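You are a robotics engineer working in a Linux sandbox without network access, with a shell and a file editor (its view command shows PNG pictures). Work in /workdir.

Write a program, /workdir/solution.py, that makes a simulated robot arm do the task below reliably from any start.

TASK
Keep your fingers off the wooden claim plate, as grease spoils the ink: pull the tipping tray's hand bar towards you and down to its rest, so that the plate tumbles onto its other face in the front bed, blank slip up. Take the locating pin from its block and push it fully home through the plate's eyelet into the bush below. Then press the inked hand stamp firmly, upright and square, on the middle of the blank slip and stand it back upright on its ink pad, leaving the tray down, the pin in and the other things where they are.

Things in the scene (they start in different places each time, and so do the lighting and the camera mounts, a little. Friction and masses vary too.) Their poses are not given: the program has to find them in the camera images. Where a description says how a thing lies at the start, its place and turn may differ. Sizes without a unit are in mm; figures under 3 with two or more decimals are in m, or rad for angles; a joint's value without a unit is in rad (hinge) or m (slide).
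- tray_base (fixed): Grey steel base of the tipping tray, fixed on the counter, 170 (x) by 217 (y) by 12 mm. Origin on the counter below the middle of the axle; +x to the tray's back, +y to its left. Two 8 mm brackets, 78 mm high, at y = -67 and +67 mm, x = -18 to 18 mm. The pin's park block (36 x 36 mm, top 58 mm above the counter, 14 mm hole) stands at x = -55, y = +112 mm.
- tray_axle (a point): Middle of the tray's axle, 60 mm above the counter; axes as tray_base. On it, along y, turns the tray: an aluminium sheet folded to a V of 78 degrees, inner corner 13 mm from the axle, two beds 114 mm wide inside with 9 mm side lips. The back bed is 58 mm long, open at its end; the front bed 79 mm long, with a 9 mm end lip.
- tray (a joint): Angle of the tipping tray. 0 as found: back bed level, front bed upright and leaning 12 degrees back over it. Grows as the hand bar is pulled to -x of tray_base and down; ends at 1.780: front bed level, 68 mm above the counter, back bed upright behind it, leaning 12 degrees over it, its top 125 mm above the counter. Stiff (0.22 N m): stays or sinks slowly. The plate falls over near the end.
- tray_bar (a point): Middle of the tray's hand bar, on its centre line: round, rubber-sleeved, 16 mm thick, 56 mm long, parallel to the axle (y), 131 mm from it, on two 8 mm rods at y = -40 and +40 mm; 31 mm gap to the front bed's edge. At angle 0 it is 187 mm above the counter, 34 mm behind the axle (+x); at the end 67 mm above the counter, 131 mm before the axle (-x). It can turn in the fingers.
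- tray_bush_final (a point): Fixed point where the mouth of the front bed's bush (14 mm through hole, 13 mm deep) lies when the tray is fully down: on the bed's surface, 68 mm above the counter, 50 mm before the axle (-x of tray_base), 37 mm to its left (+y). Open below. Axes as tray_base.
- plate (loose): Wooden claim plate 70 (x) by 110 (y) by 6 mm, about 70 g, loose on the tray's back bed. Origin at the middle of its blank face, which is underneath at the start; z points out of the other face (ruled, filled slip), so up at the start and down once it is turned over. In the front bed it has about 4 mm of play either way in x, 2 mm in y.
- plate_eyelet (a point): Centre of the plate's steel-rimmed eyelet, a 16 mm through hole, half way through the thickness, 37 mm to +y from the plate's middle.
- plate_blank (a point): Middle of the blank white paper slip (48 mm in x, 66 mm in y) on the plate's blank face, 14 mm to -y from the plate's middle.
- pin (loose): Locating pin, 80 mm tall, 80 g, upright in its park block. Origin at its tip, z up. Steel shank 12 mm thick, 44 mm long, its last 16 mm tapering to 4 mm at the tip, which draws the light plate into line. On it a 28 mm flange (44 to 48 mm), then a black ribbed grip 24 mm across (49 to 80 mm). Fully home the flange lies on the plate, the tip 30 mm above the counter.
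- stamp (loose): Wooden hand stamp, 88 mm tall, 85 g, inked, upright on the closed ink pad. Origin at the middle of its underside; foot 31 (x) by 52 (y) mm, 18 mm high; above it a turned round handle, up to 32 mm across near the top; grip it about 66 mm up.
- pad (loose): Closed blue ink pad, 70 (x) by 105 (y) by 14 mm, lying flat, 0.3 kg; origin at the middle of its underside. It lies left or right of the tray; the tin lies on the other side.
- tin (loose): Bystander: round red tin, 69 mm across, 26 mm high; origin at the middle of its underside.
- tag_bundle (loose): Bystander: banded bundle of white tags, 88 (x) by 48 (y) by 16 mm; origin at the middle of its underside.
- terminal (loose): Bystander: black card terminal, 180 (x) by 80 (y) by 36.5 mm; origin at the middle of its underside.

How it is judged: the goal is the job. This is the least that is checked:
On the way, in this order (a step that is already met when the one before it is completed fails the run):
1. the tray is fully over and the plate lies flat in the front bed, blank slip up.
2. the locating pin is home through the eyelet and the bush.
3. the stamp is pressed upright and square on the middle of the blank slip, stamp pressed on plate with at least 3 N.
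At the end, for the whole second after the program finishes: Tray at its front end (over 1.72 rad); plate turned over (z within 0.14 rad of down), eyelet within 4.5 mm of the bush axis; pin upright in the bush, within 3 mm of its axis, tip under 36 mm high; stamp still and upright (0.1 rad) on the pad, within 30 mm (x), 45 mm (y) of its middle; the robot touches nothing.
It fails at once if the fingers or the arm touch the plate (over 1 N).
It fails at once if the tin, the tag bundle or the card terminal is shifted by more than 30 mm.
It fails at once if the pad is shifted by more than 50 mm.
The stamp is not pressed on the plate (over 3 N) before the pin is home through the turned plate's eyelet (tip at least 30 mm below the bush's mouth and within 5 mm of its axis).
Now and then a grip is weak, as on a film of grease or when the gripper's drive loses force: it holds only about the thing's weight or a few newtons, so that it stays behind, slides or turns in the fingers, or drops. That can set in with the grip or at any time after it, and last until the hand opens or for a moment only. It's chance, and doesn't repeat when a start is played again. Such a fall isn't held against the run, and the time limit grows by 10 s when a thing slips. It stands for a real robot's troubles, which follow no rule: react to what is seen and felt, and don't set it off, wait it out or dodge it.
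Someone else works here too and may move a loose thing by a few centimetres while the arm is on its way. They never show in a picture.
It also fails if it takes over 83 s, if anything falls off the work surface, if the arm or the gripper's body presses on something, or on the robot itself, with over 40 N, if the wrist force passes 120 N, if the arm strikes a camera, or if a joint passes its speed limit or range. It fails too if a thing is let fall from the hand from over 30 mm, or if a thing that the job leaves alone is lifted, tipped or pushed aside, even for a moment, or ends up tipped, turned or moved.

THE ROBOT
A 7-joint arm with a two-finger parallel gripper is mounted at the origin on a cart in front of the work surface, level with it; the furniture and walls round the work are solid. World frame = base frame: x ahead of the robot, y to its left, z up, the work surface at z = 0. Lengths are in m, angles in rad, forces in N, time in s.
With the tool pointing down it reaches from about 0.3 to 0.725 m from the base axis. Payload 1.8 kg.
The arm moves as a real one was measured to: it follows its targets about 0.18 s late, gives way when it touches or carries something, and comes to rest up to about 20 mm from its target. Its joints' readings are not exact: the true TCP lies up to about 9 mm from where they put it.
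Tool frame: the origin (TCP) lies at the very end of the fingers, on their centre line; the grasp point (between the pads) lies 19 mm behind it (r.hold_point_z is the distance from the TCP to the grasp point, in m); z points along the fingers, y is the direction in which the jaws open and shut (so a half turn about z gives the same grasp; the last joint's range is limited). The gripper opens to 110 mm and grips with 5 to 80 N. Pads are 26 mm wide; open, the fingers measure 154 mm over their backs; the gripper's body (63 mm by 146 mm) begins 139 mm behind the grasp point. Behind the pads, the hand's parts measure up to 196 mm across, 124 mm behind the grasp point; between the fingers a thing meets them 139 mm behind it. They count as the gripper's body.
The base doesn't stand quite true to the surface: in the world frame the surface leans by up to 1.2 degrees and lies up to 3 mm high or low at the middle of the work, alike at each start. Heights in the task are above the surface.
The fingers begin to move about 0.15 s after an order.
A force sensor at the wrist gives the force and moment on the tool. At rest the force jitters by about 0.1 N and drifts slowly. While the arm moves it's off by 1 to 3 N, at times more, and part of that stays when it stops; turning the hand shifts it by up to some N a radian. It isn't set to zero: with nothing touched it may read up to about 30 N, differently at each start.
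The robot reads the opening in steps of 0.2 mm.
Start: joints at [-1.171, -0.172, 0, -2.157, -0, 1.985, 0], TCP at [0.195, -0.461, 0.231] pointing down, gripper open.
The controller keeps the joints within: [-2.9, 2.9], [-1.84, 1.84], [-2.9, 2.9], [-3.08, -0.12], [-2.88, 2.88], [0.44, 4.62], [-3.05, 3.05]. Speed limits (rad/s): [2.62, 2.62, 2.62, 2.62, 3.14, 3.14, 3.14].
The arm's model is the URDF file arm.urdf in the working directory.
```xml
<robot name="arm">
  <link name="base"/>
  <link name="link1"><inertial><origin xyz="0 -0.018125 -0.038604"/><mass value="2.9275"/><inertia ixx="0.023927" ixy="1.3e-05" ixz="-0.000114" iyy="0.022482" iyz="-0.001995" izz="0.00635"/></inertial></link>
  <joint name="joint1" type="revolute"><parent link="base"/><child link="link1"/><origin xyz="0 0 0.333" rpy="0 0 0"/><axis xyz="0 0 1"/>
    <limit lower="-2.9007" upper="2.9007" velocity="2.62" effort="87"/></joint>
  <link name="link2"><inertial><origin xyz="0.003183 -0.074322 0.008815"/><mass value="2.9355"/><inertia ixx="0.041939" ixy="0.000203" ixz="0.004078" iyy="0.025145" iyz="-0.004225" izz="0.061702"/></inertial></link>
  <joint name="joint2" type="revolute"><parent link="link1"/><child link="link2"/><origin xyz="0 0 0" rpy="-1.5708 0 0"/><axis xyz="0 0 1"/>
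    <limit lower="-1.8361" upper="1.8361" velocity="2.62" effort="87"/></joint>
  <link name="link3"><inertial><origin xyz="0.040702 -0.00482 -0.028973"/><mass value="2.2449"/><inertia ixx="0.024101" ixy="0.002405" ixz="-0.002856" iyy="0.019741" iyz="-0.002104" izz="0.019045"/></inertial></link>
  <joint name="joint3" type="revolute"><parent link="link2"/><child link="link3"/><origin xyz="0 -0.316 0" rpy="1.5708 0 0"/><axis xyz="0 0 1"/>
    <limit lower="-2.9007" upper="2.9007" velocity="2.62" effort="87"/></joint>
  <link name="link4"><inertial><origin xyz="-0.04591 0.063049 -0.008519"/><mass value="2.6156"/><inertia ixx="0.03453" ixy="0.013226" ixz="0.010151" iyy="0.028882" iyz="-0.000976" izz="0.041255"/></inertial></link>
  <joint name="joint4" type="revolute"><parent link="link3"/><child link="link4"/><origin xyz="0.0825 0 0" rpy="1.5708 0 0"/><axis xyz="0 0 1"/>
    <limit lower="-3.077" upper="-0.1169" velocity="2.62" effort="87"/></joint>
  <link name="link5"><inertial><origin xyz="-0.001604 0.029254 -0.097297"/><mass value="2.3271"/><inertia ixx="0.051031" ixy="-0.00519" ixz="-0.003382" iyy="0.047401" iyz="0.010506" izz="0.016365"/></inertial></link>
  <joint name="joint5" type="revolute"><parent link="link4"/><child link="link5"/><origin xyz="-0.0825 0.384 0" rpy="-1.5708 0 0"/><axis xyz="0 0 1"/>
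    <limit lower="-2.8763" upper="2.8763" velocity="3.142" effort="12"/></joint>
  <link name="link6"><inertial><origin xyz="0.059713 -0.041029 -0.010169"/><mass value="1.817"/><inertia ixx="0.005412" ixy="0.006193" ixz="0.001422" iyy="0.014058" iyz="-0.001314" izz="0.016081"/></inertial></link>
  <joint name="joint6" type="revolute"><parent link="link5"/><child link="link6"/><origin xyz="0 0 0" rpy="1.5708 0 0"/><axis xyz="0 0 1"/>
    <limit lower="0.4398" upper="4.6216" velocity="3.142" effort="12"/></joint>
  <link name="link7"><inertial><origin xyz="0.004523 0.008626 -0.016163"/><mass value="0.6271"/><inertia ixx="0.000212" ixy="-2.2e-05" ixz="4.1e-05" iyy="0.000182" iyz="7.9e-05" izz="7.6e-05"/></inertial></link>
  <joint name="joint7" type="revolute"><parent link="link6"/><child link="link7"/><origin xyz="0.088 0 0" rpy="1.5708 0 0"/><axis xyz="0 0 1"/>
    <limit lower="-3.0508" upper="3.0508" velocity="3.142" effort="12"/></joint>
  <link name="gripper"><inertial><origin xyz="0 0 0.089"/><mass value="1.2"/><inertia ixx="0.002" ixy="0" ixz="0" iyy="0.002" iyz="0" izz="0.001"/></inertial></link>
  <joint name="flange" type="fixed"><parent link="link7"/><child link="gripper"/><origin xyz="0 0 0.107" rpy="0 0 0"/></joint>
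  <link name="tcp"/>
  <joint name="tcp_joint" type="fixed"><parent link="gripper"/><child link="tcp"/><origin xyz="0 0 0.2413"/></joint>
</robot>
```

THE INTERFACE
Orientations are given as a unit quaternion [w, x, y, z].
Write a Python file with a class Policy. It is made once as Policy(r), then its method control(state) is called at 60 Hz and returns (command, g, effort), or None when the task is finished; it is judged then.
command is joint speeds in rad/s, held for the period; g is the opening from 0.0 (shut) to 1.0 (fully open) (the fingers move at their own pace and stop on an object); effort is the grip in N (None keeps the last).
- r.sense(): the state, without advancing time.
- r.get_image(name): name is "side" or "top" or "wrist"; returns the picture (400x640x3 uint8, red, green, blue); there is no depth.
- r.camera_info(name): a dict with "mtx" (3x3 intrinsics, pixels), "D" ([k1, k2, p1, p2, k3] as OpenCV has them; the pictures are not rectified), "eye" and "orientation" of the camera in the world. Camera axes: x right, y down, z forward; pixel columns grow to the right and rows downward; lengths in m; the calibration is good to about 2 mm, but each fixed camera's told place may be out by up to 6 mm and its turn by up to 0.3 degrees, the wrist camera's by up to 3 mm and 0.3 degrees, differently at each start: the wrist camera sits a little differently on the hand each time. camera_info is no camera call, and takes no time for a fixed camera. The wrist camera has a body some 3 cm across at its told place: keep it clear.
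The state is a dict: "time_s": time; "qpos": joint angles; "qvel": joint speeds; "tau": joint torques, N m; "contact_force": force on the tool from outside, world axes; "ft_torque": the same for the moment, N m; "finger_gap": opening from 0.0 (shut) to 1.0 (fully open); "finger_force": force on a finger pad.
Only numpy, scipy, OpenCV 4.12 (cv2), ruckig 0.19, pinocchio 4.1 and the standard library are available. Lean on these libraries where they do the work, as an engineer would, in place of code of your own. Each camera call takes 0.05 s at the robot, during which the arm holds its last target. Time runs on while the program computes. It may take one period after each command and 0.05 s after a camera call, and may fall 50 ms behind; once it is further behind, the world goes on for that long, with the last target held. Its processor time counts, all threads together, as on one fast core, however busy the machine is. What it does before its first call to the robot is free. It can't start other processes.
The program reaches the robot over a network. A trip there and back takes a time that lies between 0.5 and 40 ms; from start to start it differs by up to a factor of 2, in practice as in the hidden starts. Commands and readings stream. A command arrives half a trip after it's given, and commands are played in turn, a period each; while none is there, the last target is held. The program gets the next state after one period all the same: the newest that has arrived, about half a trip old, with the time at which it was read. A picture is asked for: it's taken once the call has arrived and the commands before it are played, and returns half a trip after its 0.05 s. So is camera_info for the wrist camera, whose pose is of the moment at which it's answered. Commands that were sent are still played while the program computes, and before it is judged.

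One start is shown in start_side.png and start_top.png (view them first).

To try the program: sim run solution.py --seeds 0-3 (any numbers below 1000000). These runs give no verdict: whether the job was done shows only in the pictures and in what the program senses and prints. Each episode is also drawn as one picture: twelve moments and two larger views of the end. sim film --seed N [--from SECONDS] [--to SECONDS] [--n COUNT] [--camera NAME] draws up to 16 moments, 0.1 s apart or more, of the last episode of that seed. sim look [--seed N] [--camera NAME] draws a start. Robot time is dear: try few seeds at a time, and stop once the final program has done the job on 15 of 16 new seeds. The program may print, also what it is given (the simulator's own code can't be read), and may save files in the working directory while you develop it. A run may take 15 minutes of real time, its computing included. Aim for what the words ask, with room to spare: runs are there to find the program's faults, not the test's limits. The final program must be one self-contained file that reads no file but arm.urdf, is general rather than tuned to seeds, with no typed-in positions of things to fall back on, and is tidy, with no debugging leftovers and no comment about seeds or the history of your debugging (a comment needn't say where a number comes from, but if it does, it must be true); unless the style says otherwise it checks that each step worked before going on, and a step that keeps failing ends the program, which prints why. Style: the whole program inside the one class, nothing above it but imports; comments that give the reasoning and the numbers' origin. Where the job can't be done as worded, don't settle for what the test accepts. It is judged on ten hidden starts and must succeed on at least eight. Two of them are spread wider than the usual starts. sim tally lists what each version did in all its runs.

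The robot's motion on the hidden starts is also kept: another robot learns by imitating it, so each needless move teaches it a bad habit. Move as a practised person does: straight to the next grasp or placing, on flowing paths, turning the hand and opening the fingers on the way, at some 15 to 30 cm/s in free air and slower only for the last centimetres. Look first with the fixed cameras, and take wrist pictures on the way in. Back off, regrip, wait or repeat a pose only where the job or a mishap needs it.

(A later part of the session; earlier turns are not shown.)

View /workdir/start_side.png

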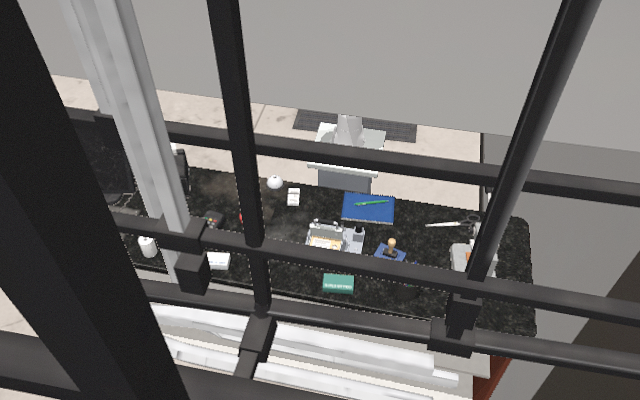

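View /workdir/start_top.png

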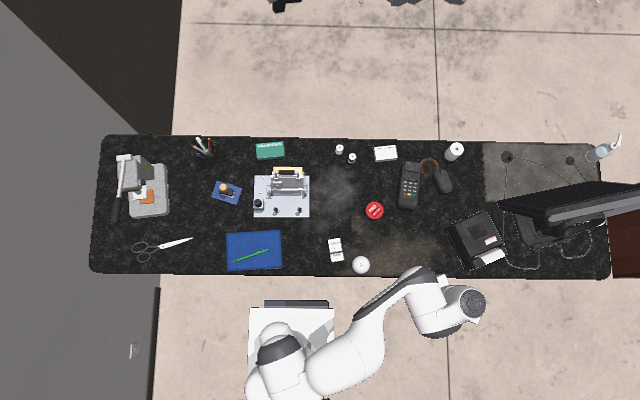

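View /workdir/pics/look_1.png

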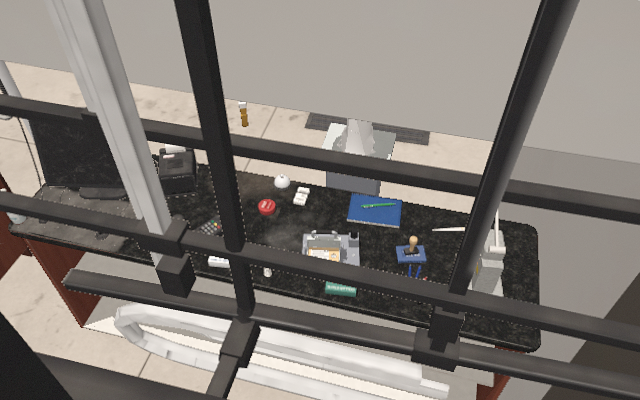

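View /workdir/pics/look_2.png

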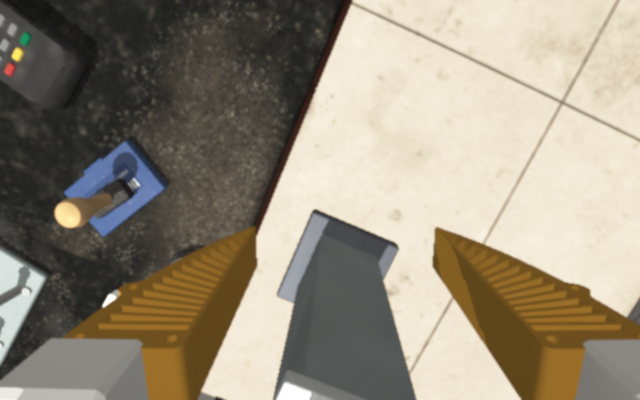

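```bash
cd /workdir; time (for s in $(seq 0 23); do sim look --seed $s --camera top >/dev/null; cp pics/look_$s.png d/top_$s.png; done); python3 -c "
import cv2,numpy as np
I=[cv2.imread('d/top_%d.png'%s)[110:300,130:450] for s in range(24)]
I=[cv2.resize(i,None,fx=1.5,fy=1.5,interpolation=cv2.INTER_CUBIC) for i in I]
cv2.imwrite('d/m.png',np.vstack([np.hstack(I[i:i+4]) for i in range(0,24,4)]))
i=cv2.imread('start_top.png')[150:235,200:330]
cv2.imwrite('d/z.png',cv2.resize(i,None,fx=8,fy=8,interpolation=cv2.INTER_CUBIC))
"
```

View /workdir/d/m.png

View /workdir/d/z.png

```text
cp: cannot stat 'pics/look_0.png': No such file or directory

real	0m50.818s
user	0m0.538s
sys	0m0.109s
[ WARN:0@0.010] global loadsave.cpp:275 findDecoder imread_('d/top_0.png'): can't open/read file: check file path/integrity
Traceback (most recent call last):
  File "<string>", line 3, in <module>
    I=[cv2.imread('d/top_%d.png'%s)[110:300,130:450] for s in range(24)]
       ~~~~~~~~~~~~~~~~~~~~~~~~~~~~^^^^^^^^^^^^^^^^^
TypeError: 'NoneType' object is not subscriptable
```

```text
The path /workdir/d/m.png does not exist. Please provide a valid path.
```

```text
The path /workdir/d/z.png does not exist. Please provide a valid path.
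```

```bash
cd /workdir; ls pics; cp start_top.png d/top_0.png; python3 -c "
import cv2,numpy as np
I=[cv2.imread('d/top_%d.png'%s)[110:300,130:450] for s in range(24)]
I=[cv2.resize(i,None,fx=1.5,fy=1.5,interpolation=cv2.INTER_CUBIC) for i in I]
cv2.imwrite('d/m.png',np.vstack([np.hstack(I[i:i+4]) for i in range(0,24,4)]))
i=cv2.imread('start_top.png')[150:235,200:330]
cv2.imwrite('d/z.png',cv2.resize(i,None,fx=8,fy=8,interpolation=cv2.INTER_CUBIC))
"
```

View /workdir/d/m.png

View /workdir/d/z.png

```text
look_1.png
look_10.png
look_11.png
look_12.png
look_13.png
look_14.png
look_15.png
look_16.png
look_17.png
look_18.png
look_19.png
look_2.png
look_20.png
look_21.png
look_22.png
look_23.png
look_24.png
look_25.png
look_26.png
look_3.png
look_4.png
look_5.png
look_6.png
look_7.png
look_8.png
look_9.png
```

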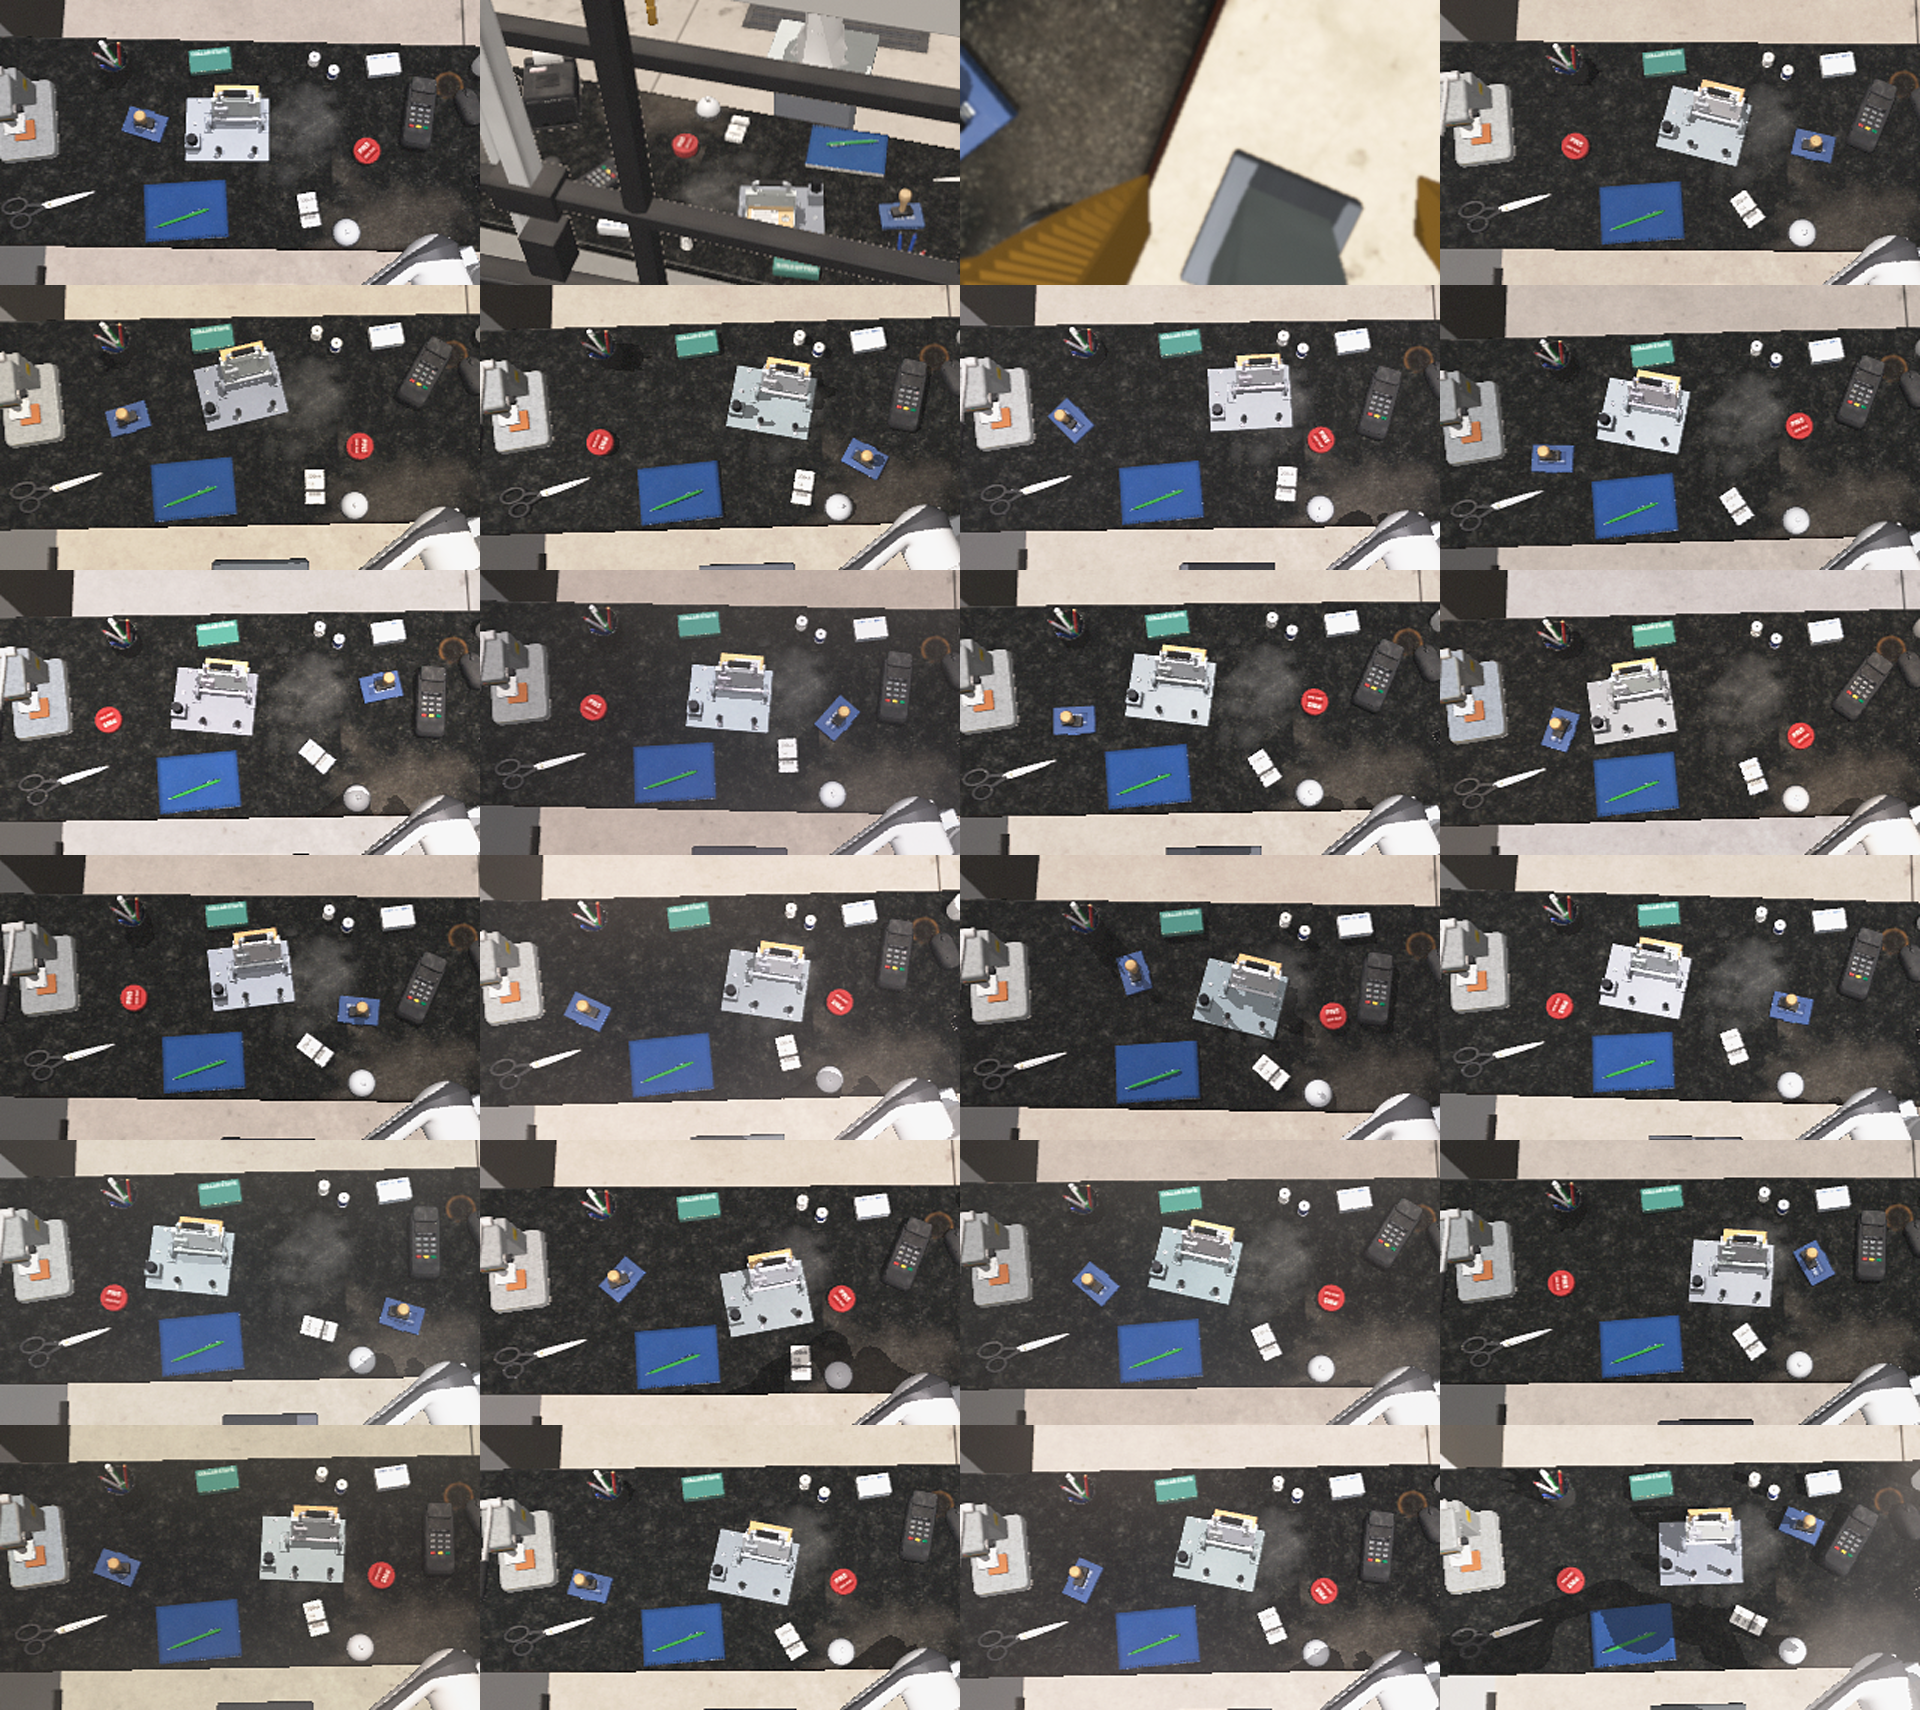

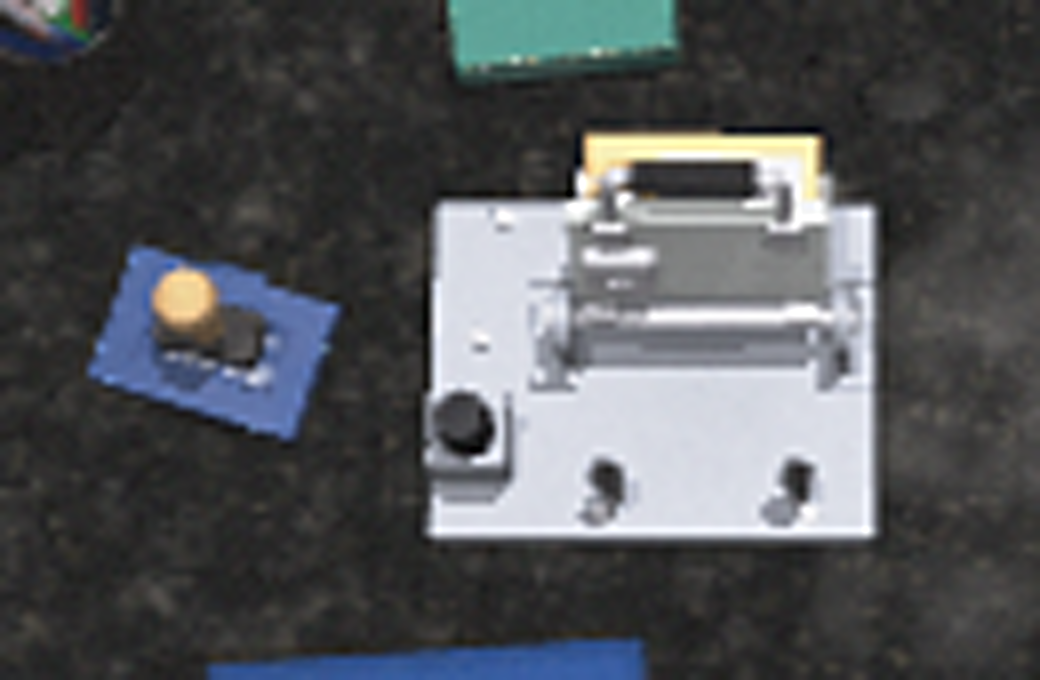

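```bash
cd /workdir; cat > u.py <<'E'
import numpy as np, cv2, pickle, glob, pinocchio as pin
from scipy.spatial.transform import Rotation as Rot
np.set_printoptions(precision=4,suppress=True,linewidth=170)
M=pin.buildModelFromUrdf('/workdir/arm.urdf');D=M.createData();F=M.getFrameId('tcp')
def fk(q):
    pin.framesForwardKinematics(M,D,np.array(q));return D.oMf[F].homogeneous.copy()
def camT(c):
    T=np.eye(4);T[:3,:3]=Rot.from_quat(c['orientation'],scalar_first=True).as_matrix();T[:3,3]=c['eye'];return T
def back(c,uv,z):
    T=camT(c);n=cv2.undistortPoints(np.array(uv,float).reshape(-1,1,2),c['mtx'],c['D']).reshape(-1,2)
    d=np.c_[n,np.ones(len(n))]@T[:3,:3].T
    return T[:3,3]+d*((z-T[2,3])/d[:,2])[:,None]
E
python3 -c "
from u import *
o=pickle.load(open(glob.glob('d/start*')[0],'rb'))
T=fk(o['s']['qpos']);print(T);print(np.linalg.inv(T)@camT(o['wrist'][1]))
f=lambda p:(np.array(p)+.5)/8-.5+[200,150]
c=o['top'][1]
print(back(c,f([[435,202],[878,205],[876,538],[427,537]]),.012))
print(back(c,f([[462,420]]),.094),back(c,f([[692,178]]),.187),back(c,f([[184,297]]),.095),back(c,f([[215,343]]),.014))
"
```

```text
[[ 0.3892 -0.9211 -0.0008  0.1944]
 [-0.9211 -0.3892  0.002  -0.4601]
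 [-0.0021 -0.     -1.      0.23  ]
 [ 0.      0.      0.      1.    ]]
[[ 0.0002 -0.9704 -0.2415  0.0798]
 [ 1.      0.0001  0.0005 -0.0107]
 [-0.0005 -0.2415  0.9704 -0.2218]
 [ 0.      0.      0.      1.    ]]
[[ 0.6712  0.1976  0.012 ]
 [ 0.6698 -0.022   0.012 ]
 [ 0.5032 -0.0218  0.012 ]
 [ 0.5034  0.1972  0.012 ]]
[[0.5464 0.1701 0.094 ]] [[0.6394 0.0572 0.187 ]] [[0.6049 0.3024 0.095 ]] [[0.5994 0.3039 0.014 ]]
```

```bash
cd /workdir; cat > survey.py <<'E'
import numpy as np, cv2, pickle, pinocchio as pin
from scipy.spatial.transform import Rotation as Rot
class Policy:
    def __init__(s,r):
        s.r=r;s.M=pin.buildModelFromUrdf('arm.urdf');s.D=s.M.createData();s.F=s.M.getFrameId('tcp')
        s.log=[];s.pics=[];s.g=1.;s.e=20;s.gen=s.run()
    def fk(s,q):
        pin.framesForwardKinematics(s.M,s.D,q);return s.D.oMf[s.F].copy()
    def ik(s,x,q):
        R=Rot.from_euler('xz',[np.pi,x[3]]).as_matrix()
        for _ in range(2):
            T=s.fk(q);e=np.r_[x[:3]-T.translation,pin.log3(R@T.rotation.T)]
            J=pin.computeFrameJacobian(s.M,s.D,q,s.F,pin.LOCAL_WORLD_ALIGNED).copy();J[:,2]=0
            q=q+np.linalg.pinv(J)@e
        return q
    def pic(s,tag):
        a=s.r.camera_info('wrist');s0=s.r.sense();im=s.r.get_image('wrist');s1=s.r.sense();b=s.r.camera_info('wrist')
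        s.pics.append(dict(tag=tag,a=a,b=b,im=im,st=s.st,s0=s0,s1=s1,s2=s.r.sense()))
    def move(s,x,T,w=1.0,tag=None):
        x=np.array(x);x0=s.x;n=int(T*60)
        for i in range(1,n+1+int(w*60)):
            u=min(i/n,1);s.x=x0+(x-x0)*(10*u**3-15*u**4+6*u**5)
            q=s.ik(s.x,s.q);v=(q-s.q)*60;s.q=q
            yield v
        if tag:s.pic(tag)
    def run(s):
        s.q=s.st['qpos'].copy();T=s.fk(s.q);s.x=np.r_[T.translation,np.arctan2(T.rotation[1,0],T.rotation[0,0])]
        s.pic('start')
        h=np.pi/2
        yield from s.move([.5,-.1,.3,-h],2.5,tag='a')
        yield from s.move([.637,.058,.27,-h],1.5,tag='b')
        s.g=.5
        yield from s.move([.637,.058,.225,-h],1,tag='c')
        yield from s.move([.5,.058,.225,-h],1.2,tag='d')
        s.g=.25
        yield from s.move([.548,.17,.225,0],1.8,tag='e')
        s.g=0
        yield from s.move([.548,.17,.14,0],1,tag='f')
        s.g=.75
        yield from s.move([.6,.30,.2,0],1.2,tag='g')
        yield from s.move([.6,.30,.125,0],1,tag='h')
        yield from s.move([.6,.45,.125,0],1.2,tag='i')
        pickle.dump((s.log,s.pics),open('d/survey.pkl','wb'))
    def control(s,st):
        s.st=st;v=next(s.gen,None)
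        if v is None:return None
        s.log.append(dict(st,qt=s.q.copy(),x=s.x.copy()))
        return v,s.g,s.e
E
sim run survey.py --seeds 0; python3 -c "import matplotlib; print(1)"; python3 -c "
from u import *
L,P=pickle.load(open('d/survey.pkl','rb'))
for p in P:
    print(p['tag'],[round(p[k]['time_s'],3) for k in ['st','s0','s1','s2']],p['st']['finger_gap'])
    X=np.linalg.inv(fk(p['s2']['qpos']))@camT(p['b']);print(X[:3,3],Rot.from_matrix(X[:3,:3]).as_rotvec())
    l=[l for l in L if l['time_s']<p['st']['time_s']]
    if l:l=l[-1];print('  dq',l['qpos']-l['qt'],fk(l['qpos'])[:3,3]-l['x'][:3],l['contact_force'])
I=[p['im'][...,::-1] for p in P[1:]]
cv2.imwrite('d/m.png',np.vstack([np.hstack(I[i:i+3]) for i in range(0,9,3)]))
"
```

View /workdir/d/m.png

```text
seed 0: ran (23.23 s)
  peaks (forces smoothed over 0.04 s; joint_speed as a share of its limit): {'wrist_N': 8.77, 'joint_speed': 0.44}
seed 0 drawn, picture: /workdir/pics/film_2_0.png
1 run
start [0.0, 0.0, 0.05, 0.05] 1.0004524886877828
[ 0.0798 -0.0107 -0.2218] [-0.1919 -0.1911  1.5622]
a [3.55, 3.55, 3.608, 3.608] 1.0004524886877828
[ 0.0798 -0.0107 -0.2218] [-0.1919 -0.1911  1.5622]
  dq [-0.0087 -0.0092  0.0074 -0.0259 -0.      0.0296 -0.0114] [ 0.0011 -0.001  -0.0051] [  7.5707  13.0379 -22.433 ]
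b [6.108, 6.108, 6.158, 6.158] 1.0004524886877828
[ 0.0798 -0.0107 -0.2218] [-0.1919 -0.1911  1.5621]
  dq [-0.0064 -0.0101  0.0073 -0.0281 -0.      0.0291 -0.01  ] [ 0.0008  0.0007 -0.0045] [  7.4291  12.9947 -22.3751]
c [8.158, 8.158, 8.208, 8.208] 0.5002262443438914
[ 0.0798 -0.0107 -0.2218] [-0.1919 -0.1911  1.5621]
  dq [-0.0063  0.0098  0.0073  0.0123  0.     -0.0197 -0.0098] [-0.0032  0.0004 -0.0021] [  7.7589  13.1152 -22.2702]
d [10.408, 10.417, 10.467, 10.467] 0.5002262443438914
[ 0.0798 -0.0107 -0.2218] [-0.1919 -0.1911  1.5621]
  dq [-0.0104  0.0199  0.0073  0.0199  0.     -0.0218 -0.0122] [-0.001  -0.0018 -0.0026] [  7.4714  12.7767 -22.1728]
e [13.267, 13.267, 13.317, 13.317] 0.24936651583710406
[ 0.0798 -0.0107 -0.2218] [-0.1919 -0.1911  1.5621]
  dq [-0.008  -0.009   0.0073 -0.0228  0.      0.0228  0.0153] [-0.0006 -0.0006 -0.0037] [  5.0148  12.6179 -22.1241]
f [15.317, 15.317, 15.367, 15.375] 0.004479638009049773
[ 0.0798 -0.0107 -0.2218] [-0.1919 -0.1911  1.5621]
  dq [-0.0081  0.0119  0.0073  0.0106  0.     -0.0144  0.0153] [-0.0019 -0.0009 -0.0033] [  4.9181  12.3587 -22.1785]
g [17.575, 17.575, 17.625, 17.625] 0.7495927601809955
[ 0.0798 -0.0107 -0.2218] [-0.1919 -0.1911  1.5622]
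  dq [-0.0063 -0.0113  0.007  -0.0292  0.      0.0321 -0.0104] [ 0.0007  0.0009 -0.0035] [  4.8152  12.3109 -22.2684]
h [19.625, 19.625, 19.675, 19.675] 0.7495927601809955
[ 0.0798 -0.0107 -0.2218] [-0.1919 -0.1911  1.5621]
  dq [-0.0063  0.0113  0.007   0.012   0.     -0.015  -0.0102] [-0.0021 -0.0003 -0.0033] [  4.9745  12.4605 -22.2851]
i [21.875, 21.875, 21.933, 21.933] 0.7495927601809955
[ 0.0798 -0.0107 -0.2218] [-0.1919 -0.1911  1.5621]
  dq [-0.0129 -0.0306 -0.0015 -0.0544 -0.0079  0.0064 -0.0214] [-0.0026 -0.0182 -0.0026] [  3.0613   5.3138 -21.063 ]
Traceback (most recent call last):
  File "<string>", line 1, in <module>
    import matplotlib; print(1)
    ^^^^^^^^^^^^^^^^^
ModuleNotFoundError: No module named 'matplotlib'
```

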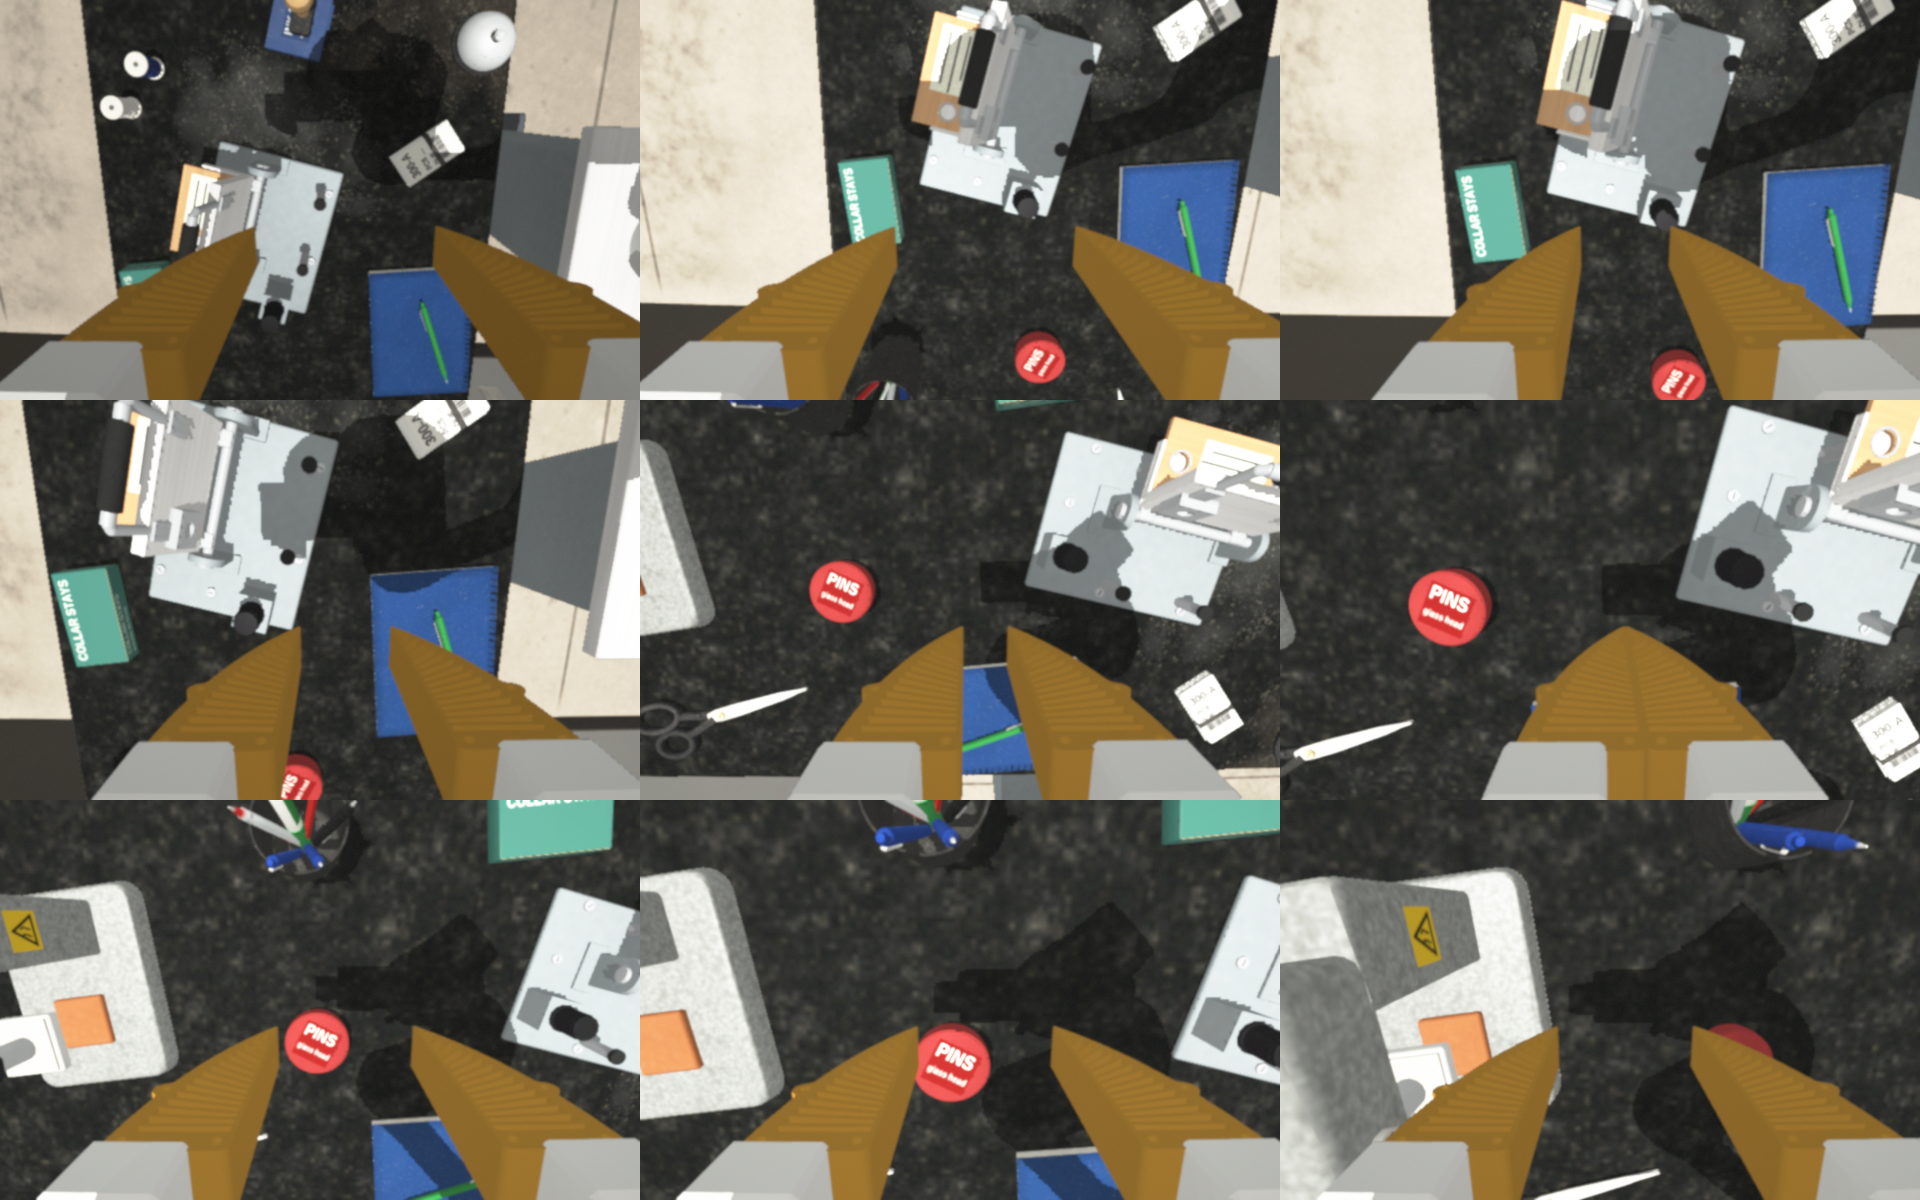

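```bash
cd /workdir; cat >> u.py <<'E'
def plot(t,rows,fn='d/p.png',W=1700,H=170):
    im=np.full((H*len(rows),W,3),255,np.uint8);C=[(0,0,220),(0,150,0),(220,0,0),(0,0,0),(200,0,200),(0,160,200),(160,160,0)]
    t=np.array(t);X=60+(t-t[0])/(t[-1]-t[0])*(W-70)
    for k,(name,Y) in enumerate(rows):
        Y=np.array(Y,float).reshape(len(t),-1);lo,hi=np.nanmin(Y),np.nanmax(Y)+1e-9
        f=lambda y:k*H+H-12-(y-lo)/(hi-lo)*(H-24)
        for s in range(int(np.ceil(t[0])),int(t[-1])+1):
            x=int(np.interp(s,t,X));cv2.line(im,(x,k*H),(x,k*H+H),(225,)*3);cv2.putText(im,str(s),(x,k*H+H-2),0,.35,(0,0,0))
        if lo<0<hi:cv2.line(im,(60,int(f(0))),(W,int(f(0))),(170,)*3)
        for j in range(Y.shape[1]):cv2.polylines(im,[np.c_[X,f(Y[:,j])].astype(np.int32)],False,C[j%7],1,cv2.LINE_AA)
        cv2.putText(im,'%.3g'%hi,(0,k*H+16),0,.45,(0,0,0));cv2.putText(im,'%.3g'%lo,(0,k*H+H-10),0,.45,(0,0,0));cv2.putText(im,name,(0,k*H+H//2),0,.45,(0,0,0));cv2.line(im,(0,k*H),(W,k*H),(0,0,0))
    cv2.imwrite(fn,im)
E
python3 -c "
from u import *
L,P=pickle.load(open('d/survey.pkl','rb'))
L=[l for l in L if l['time_s']<20]
A=lambda k:np.array([l[k] for l in L])
t=A('time_s');q=A('qpos');qt=A('qt');v=A('qvel')
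vt=np.gradient(qt,axis=0)*60
plot(t,[('j%d'%(j+1),np.c_[qt[:,j]-q[:,j],.15*v[:,j],.15*vt[:,j]]) for j in range(7)]+[('F',A('contact_force')-L[0]['contact_force']),('gap',A('finger_gap')),('ff',A('finger_force'))])
from scipy.signal import savgol_filter as sg
a=sg(v,9,2,deriv=1,axis=0)*60
for j in range(7):
  m=abs(v[:,j])>.02
  if m.sum()<10:continue
  X=np.c_[v[m,j],np.sign(v[m,j]),a[m,j],np.ones(m.sum())];y=(qt-q)[m,j];c=np.linalg.lstsq(X,y)[0];print(j,c,(X@c-y).std())
"
```

View /workdir/d/p.png

```text
0 [0.1847 0.0052 0.0203 0.0052] 0.0020410940928195574
1 [ 0.2495  0.0125  0.0318 -0.0091] 0.011243913311265246
3 [0.2495 0.0191 0.0254 0.0053] 0.010559224527741468
5 [ 0.1803  0.0283  0.0151 -0.0051] 0.008947099349134907
6 [ 0.202   0.0173  0.017  -0.0068] 0.0037186539730729253
```

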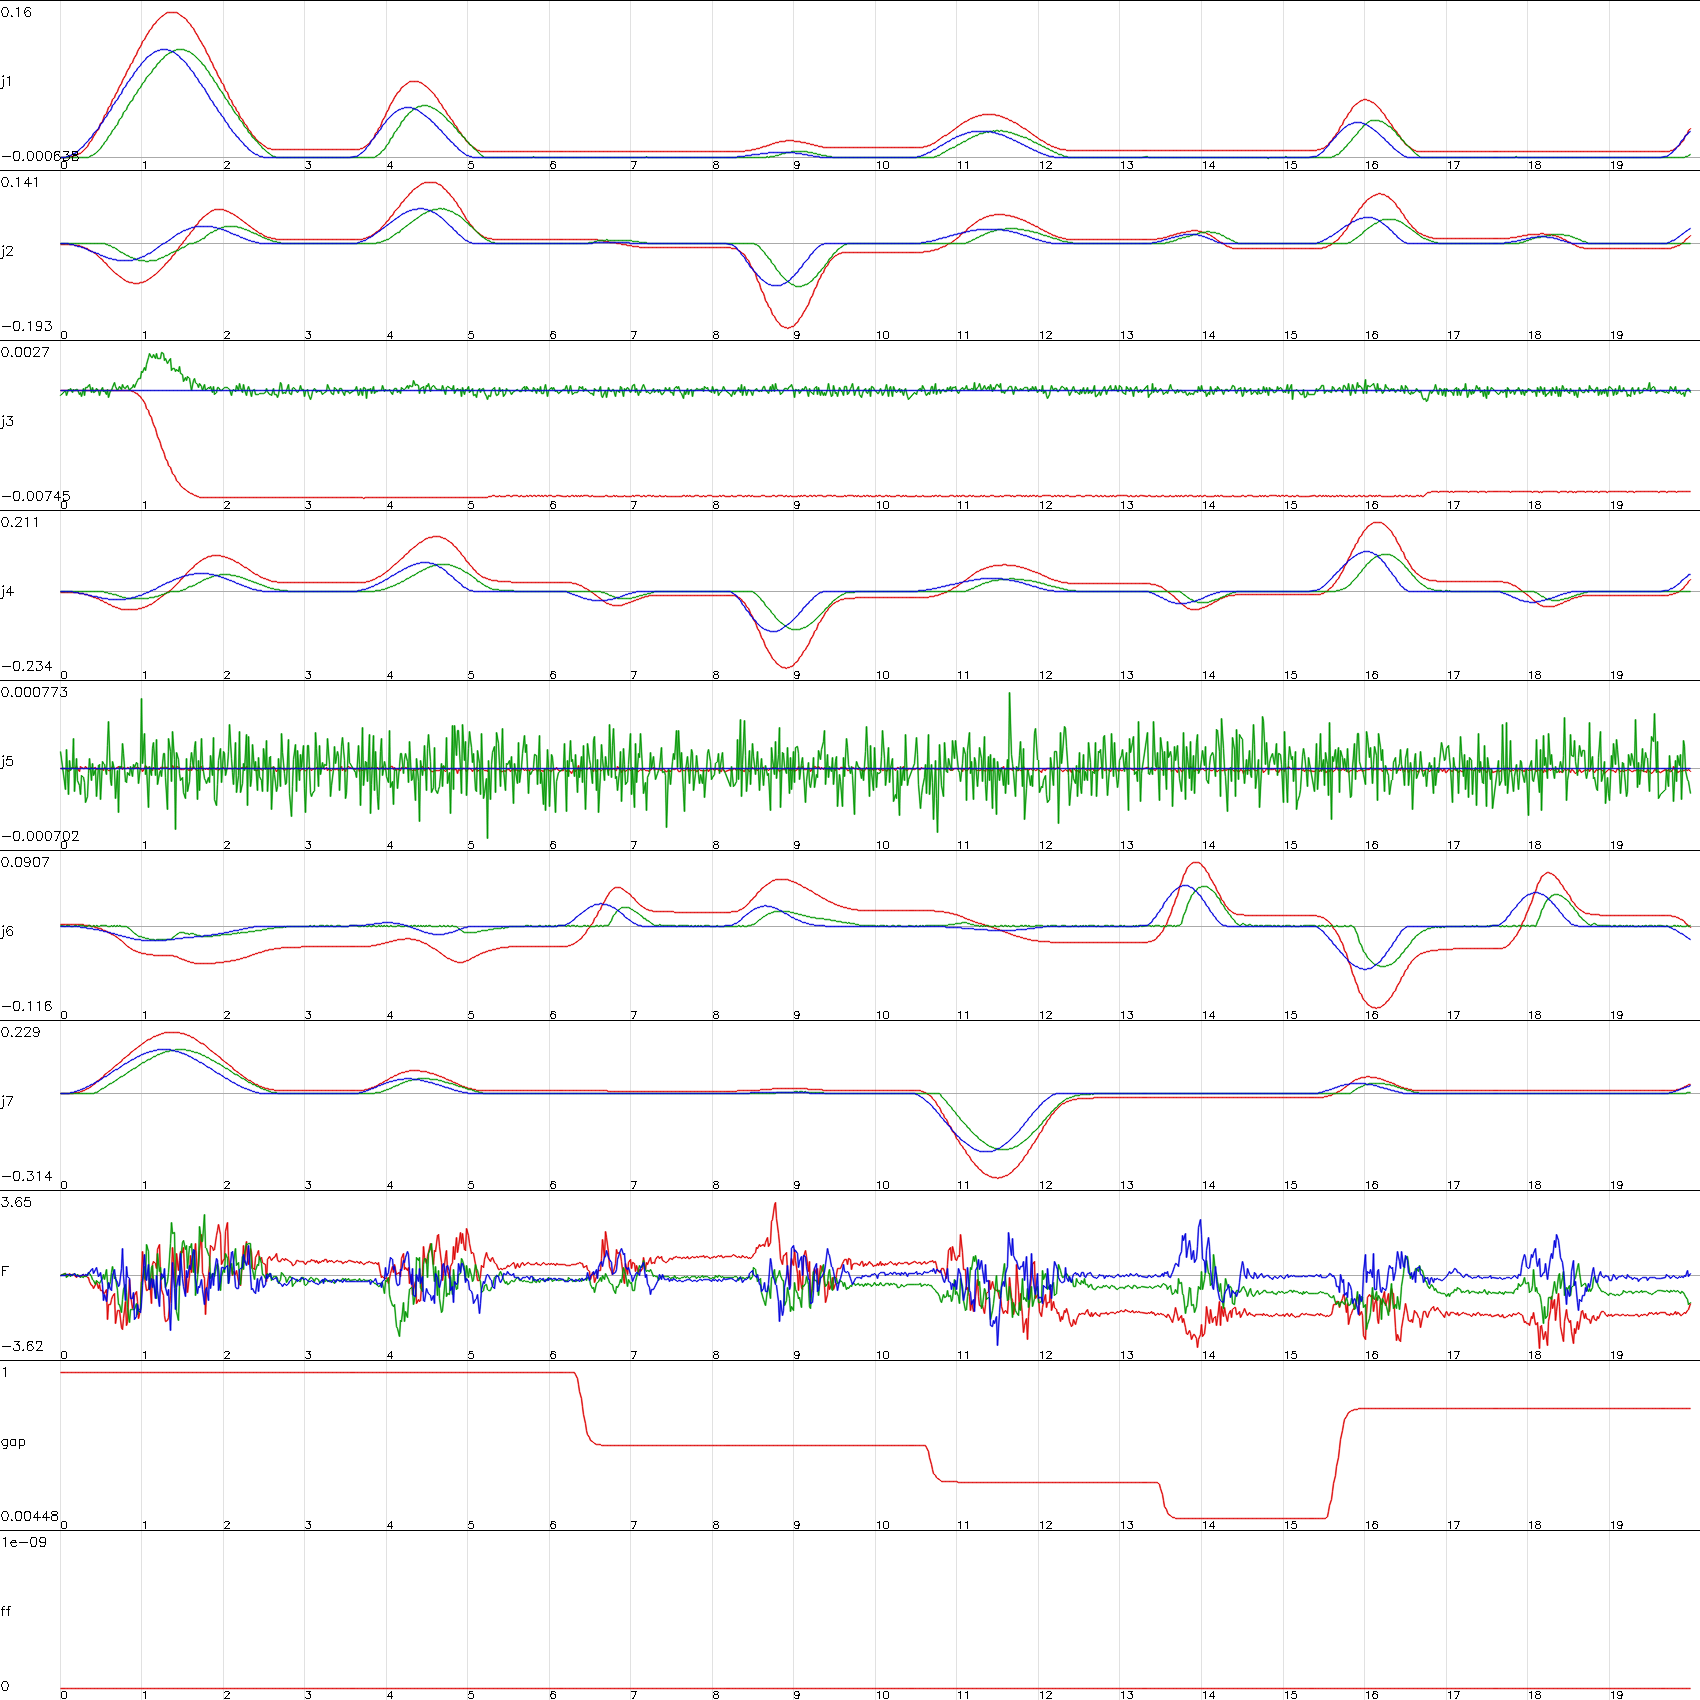

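```bash
cd /workdir; cat > ident.py <<'E'
from u import *
L,P=pickle.load(open('d/survey.pkl','rb'))
L=[l for l in L if l['time_s']<20]
A=lambda k:np.array([l[k] for l in L])
t=A('time_s');q=A('qpos');qt=A('qt');v=A('qvel');tau=A('tau')
from scipy.signal import savgol_filter as sg
a=sg(v,9,2,deriv=1,axis=0)*60
g=np.array([pin.computeGeneralizedGravity(M,D,x).copy() for x in q])
for fr in ['gripper','tcp']:
 J=np.array([pin.computeFrameJacobian(M,D,x,M.getFrameId(fr),pin.LOCAL_WORLD_ALIGNED).copy() for x in q])
 for d in [0,1,2,3,4,5,6]:
  e=np.roll(qt,d,0)-q;e[:d]=0
  X=[]
  for i in range(len(t)):
    Jv,Jw=J[i,:3],J[i,3:]
    X.append(np.c_[np.diag(e[i]),Jv.T@Jv@e[i],Jw.T@Jw@e[i],-np.diag(v[i]),-Jv.T@Jv@v[i],-Jw.T@Jw@v[i],np.eye(7)])
  X=np.vstack(X);y=(tau-g).ravel();c=np.linalg.lstsq(X,y)[0];print(fr,d,(X@c-y).std(),c[:18].round(1))
dyn=np.array([pin.rnea(M,D,*x).copy() for x in zip(q,v,a)])
plot(t,[('j%d'%(j+1),np.c_[(tau-g)[:,j],(tau-dyn)[:,j],v[:,j]]) for j in range(7)])
E
python3 ident.py
```

View /workdir/d/p.png

```text
gripper 0 0.2189706883777287 [ 22.1  22.6 122.4  15.7 502.8  22.1   5.  187.5   7.9   4.8   5.2  14.3   3.9  -0.2   3.1   0.9  27.7   1.7]
gripper 1 0.19554812882937703 [ 26.1  24.1 124.5  18.  465.2  22.7   6.3 213.5   9.2   5.1   5.5  11.5   4.4  -0.6   3.1   1.1  29.5   1.8]
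gripper 2 0.17017499488215906 [ 31.   25.6 126.8  20.5 423.5  23.2   7.7 244.8  10.7   5.4   5.8   7.9   4.9  -1.1   2.9   1.2  31.4   2. ]
gripper 3 0.144436685745336 [ 36.8  27.1 129.4  22.8 384.5  23.5   8.9 281.8  12.3   5.6   6.1   3.3   5.3  -1.6   2.7   1.3  33.3   2.1]
gripper 4 0.12244387528308451 [ 43.6  28.7 132.8  24.6 361.1  23.8   9.8 324.8  13.8   5.8   6.3  -2.7   5.5  -2.    2.5   1.3  34.8   2.2]
gripper 5 0.11218774285257349 [ 51.   30.6 137.5  25.5 354.   24.3  10.1 372.8  14.9   5.8   6.7 -10.2   5.4  -2.1   2.2   1.2  35.6   2.1]
gripper 6 0.12163796022668709 [ 57.8  33.1 144.   25.  384.1  25.    9.9 423.7  15.6   5.4   7.  -19.1   5.1  -2.    1.9   1.   35.2   2. ]
tcp 0 0.25757940837183446 [   41.3    35.7   166.8    14.3 -2124.9    23.2     8.6   125.1     3.      8.2     7.1    -8.8     3.9    -0.8     3.1     1.7    17.7     0.6]
tcp 1 0.2422816586043784 [   49.1    39.    169.1    16.9 -2081.3    24.     10.8   139.7     3.1     8.9     7.5   -10.8     4.5    -0.8     3.1     2.     18.6     0.6]
tcp 2 0.22731401679569013 [   58.4    42.5   171.5    19.7 -2027.1    24.7    13.3   157.1     3.2     9.5     7.9   -13.2     5.1    -0.8     2.9     2.3    19.5     0.5]
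tcp 3 0.21446057641852823 [   69.3    46.2   174.     22.5 -1952.9    25.2    15.7   177.6     3.2    10.1     8.2   -16.2     5.6    -0.8     2.7     2.4    20.3     0.5]
tcp 4 0.20663650131552466 [   81.5    50.1   177.1    25.1 -1848.2    25.6    17.8   201.      3.2    10.4     8.5   -20.      6.     -0.7     2.4     2.5    20.9     0.5]
tcp 5 0.20746293672856303 [   94.     53.9   181.     27.3 -1723.3    25.9    19.4   226.4     3.     10.4     8.6   -24.4     6.2    -0.5     2.1     2.4    21.1     0.4]
tcp 6 0.21959713314488746 [  104.7    57.6   185.9    28.6 -1551.5    26.2    20.2   251.5     2.8     9.8     8.5   -29.2     6.2    -0.2     1.7     2.2    20.4     0.3]
```

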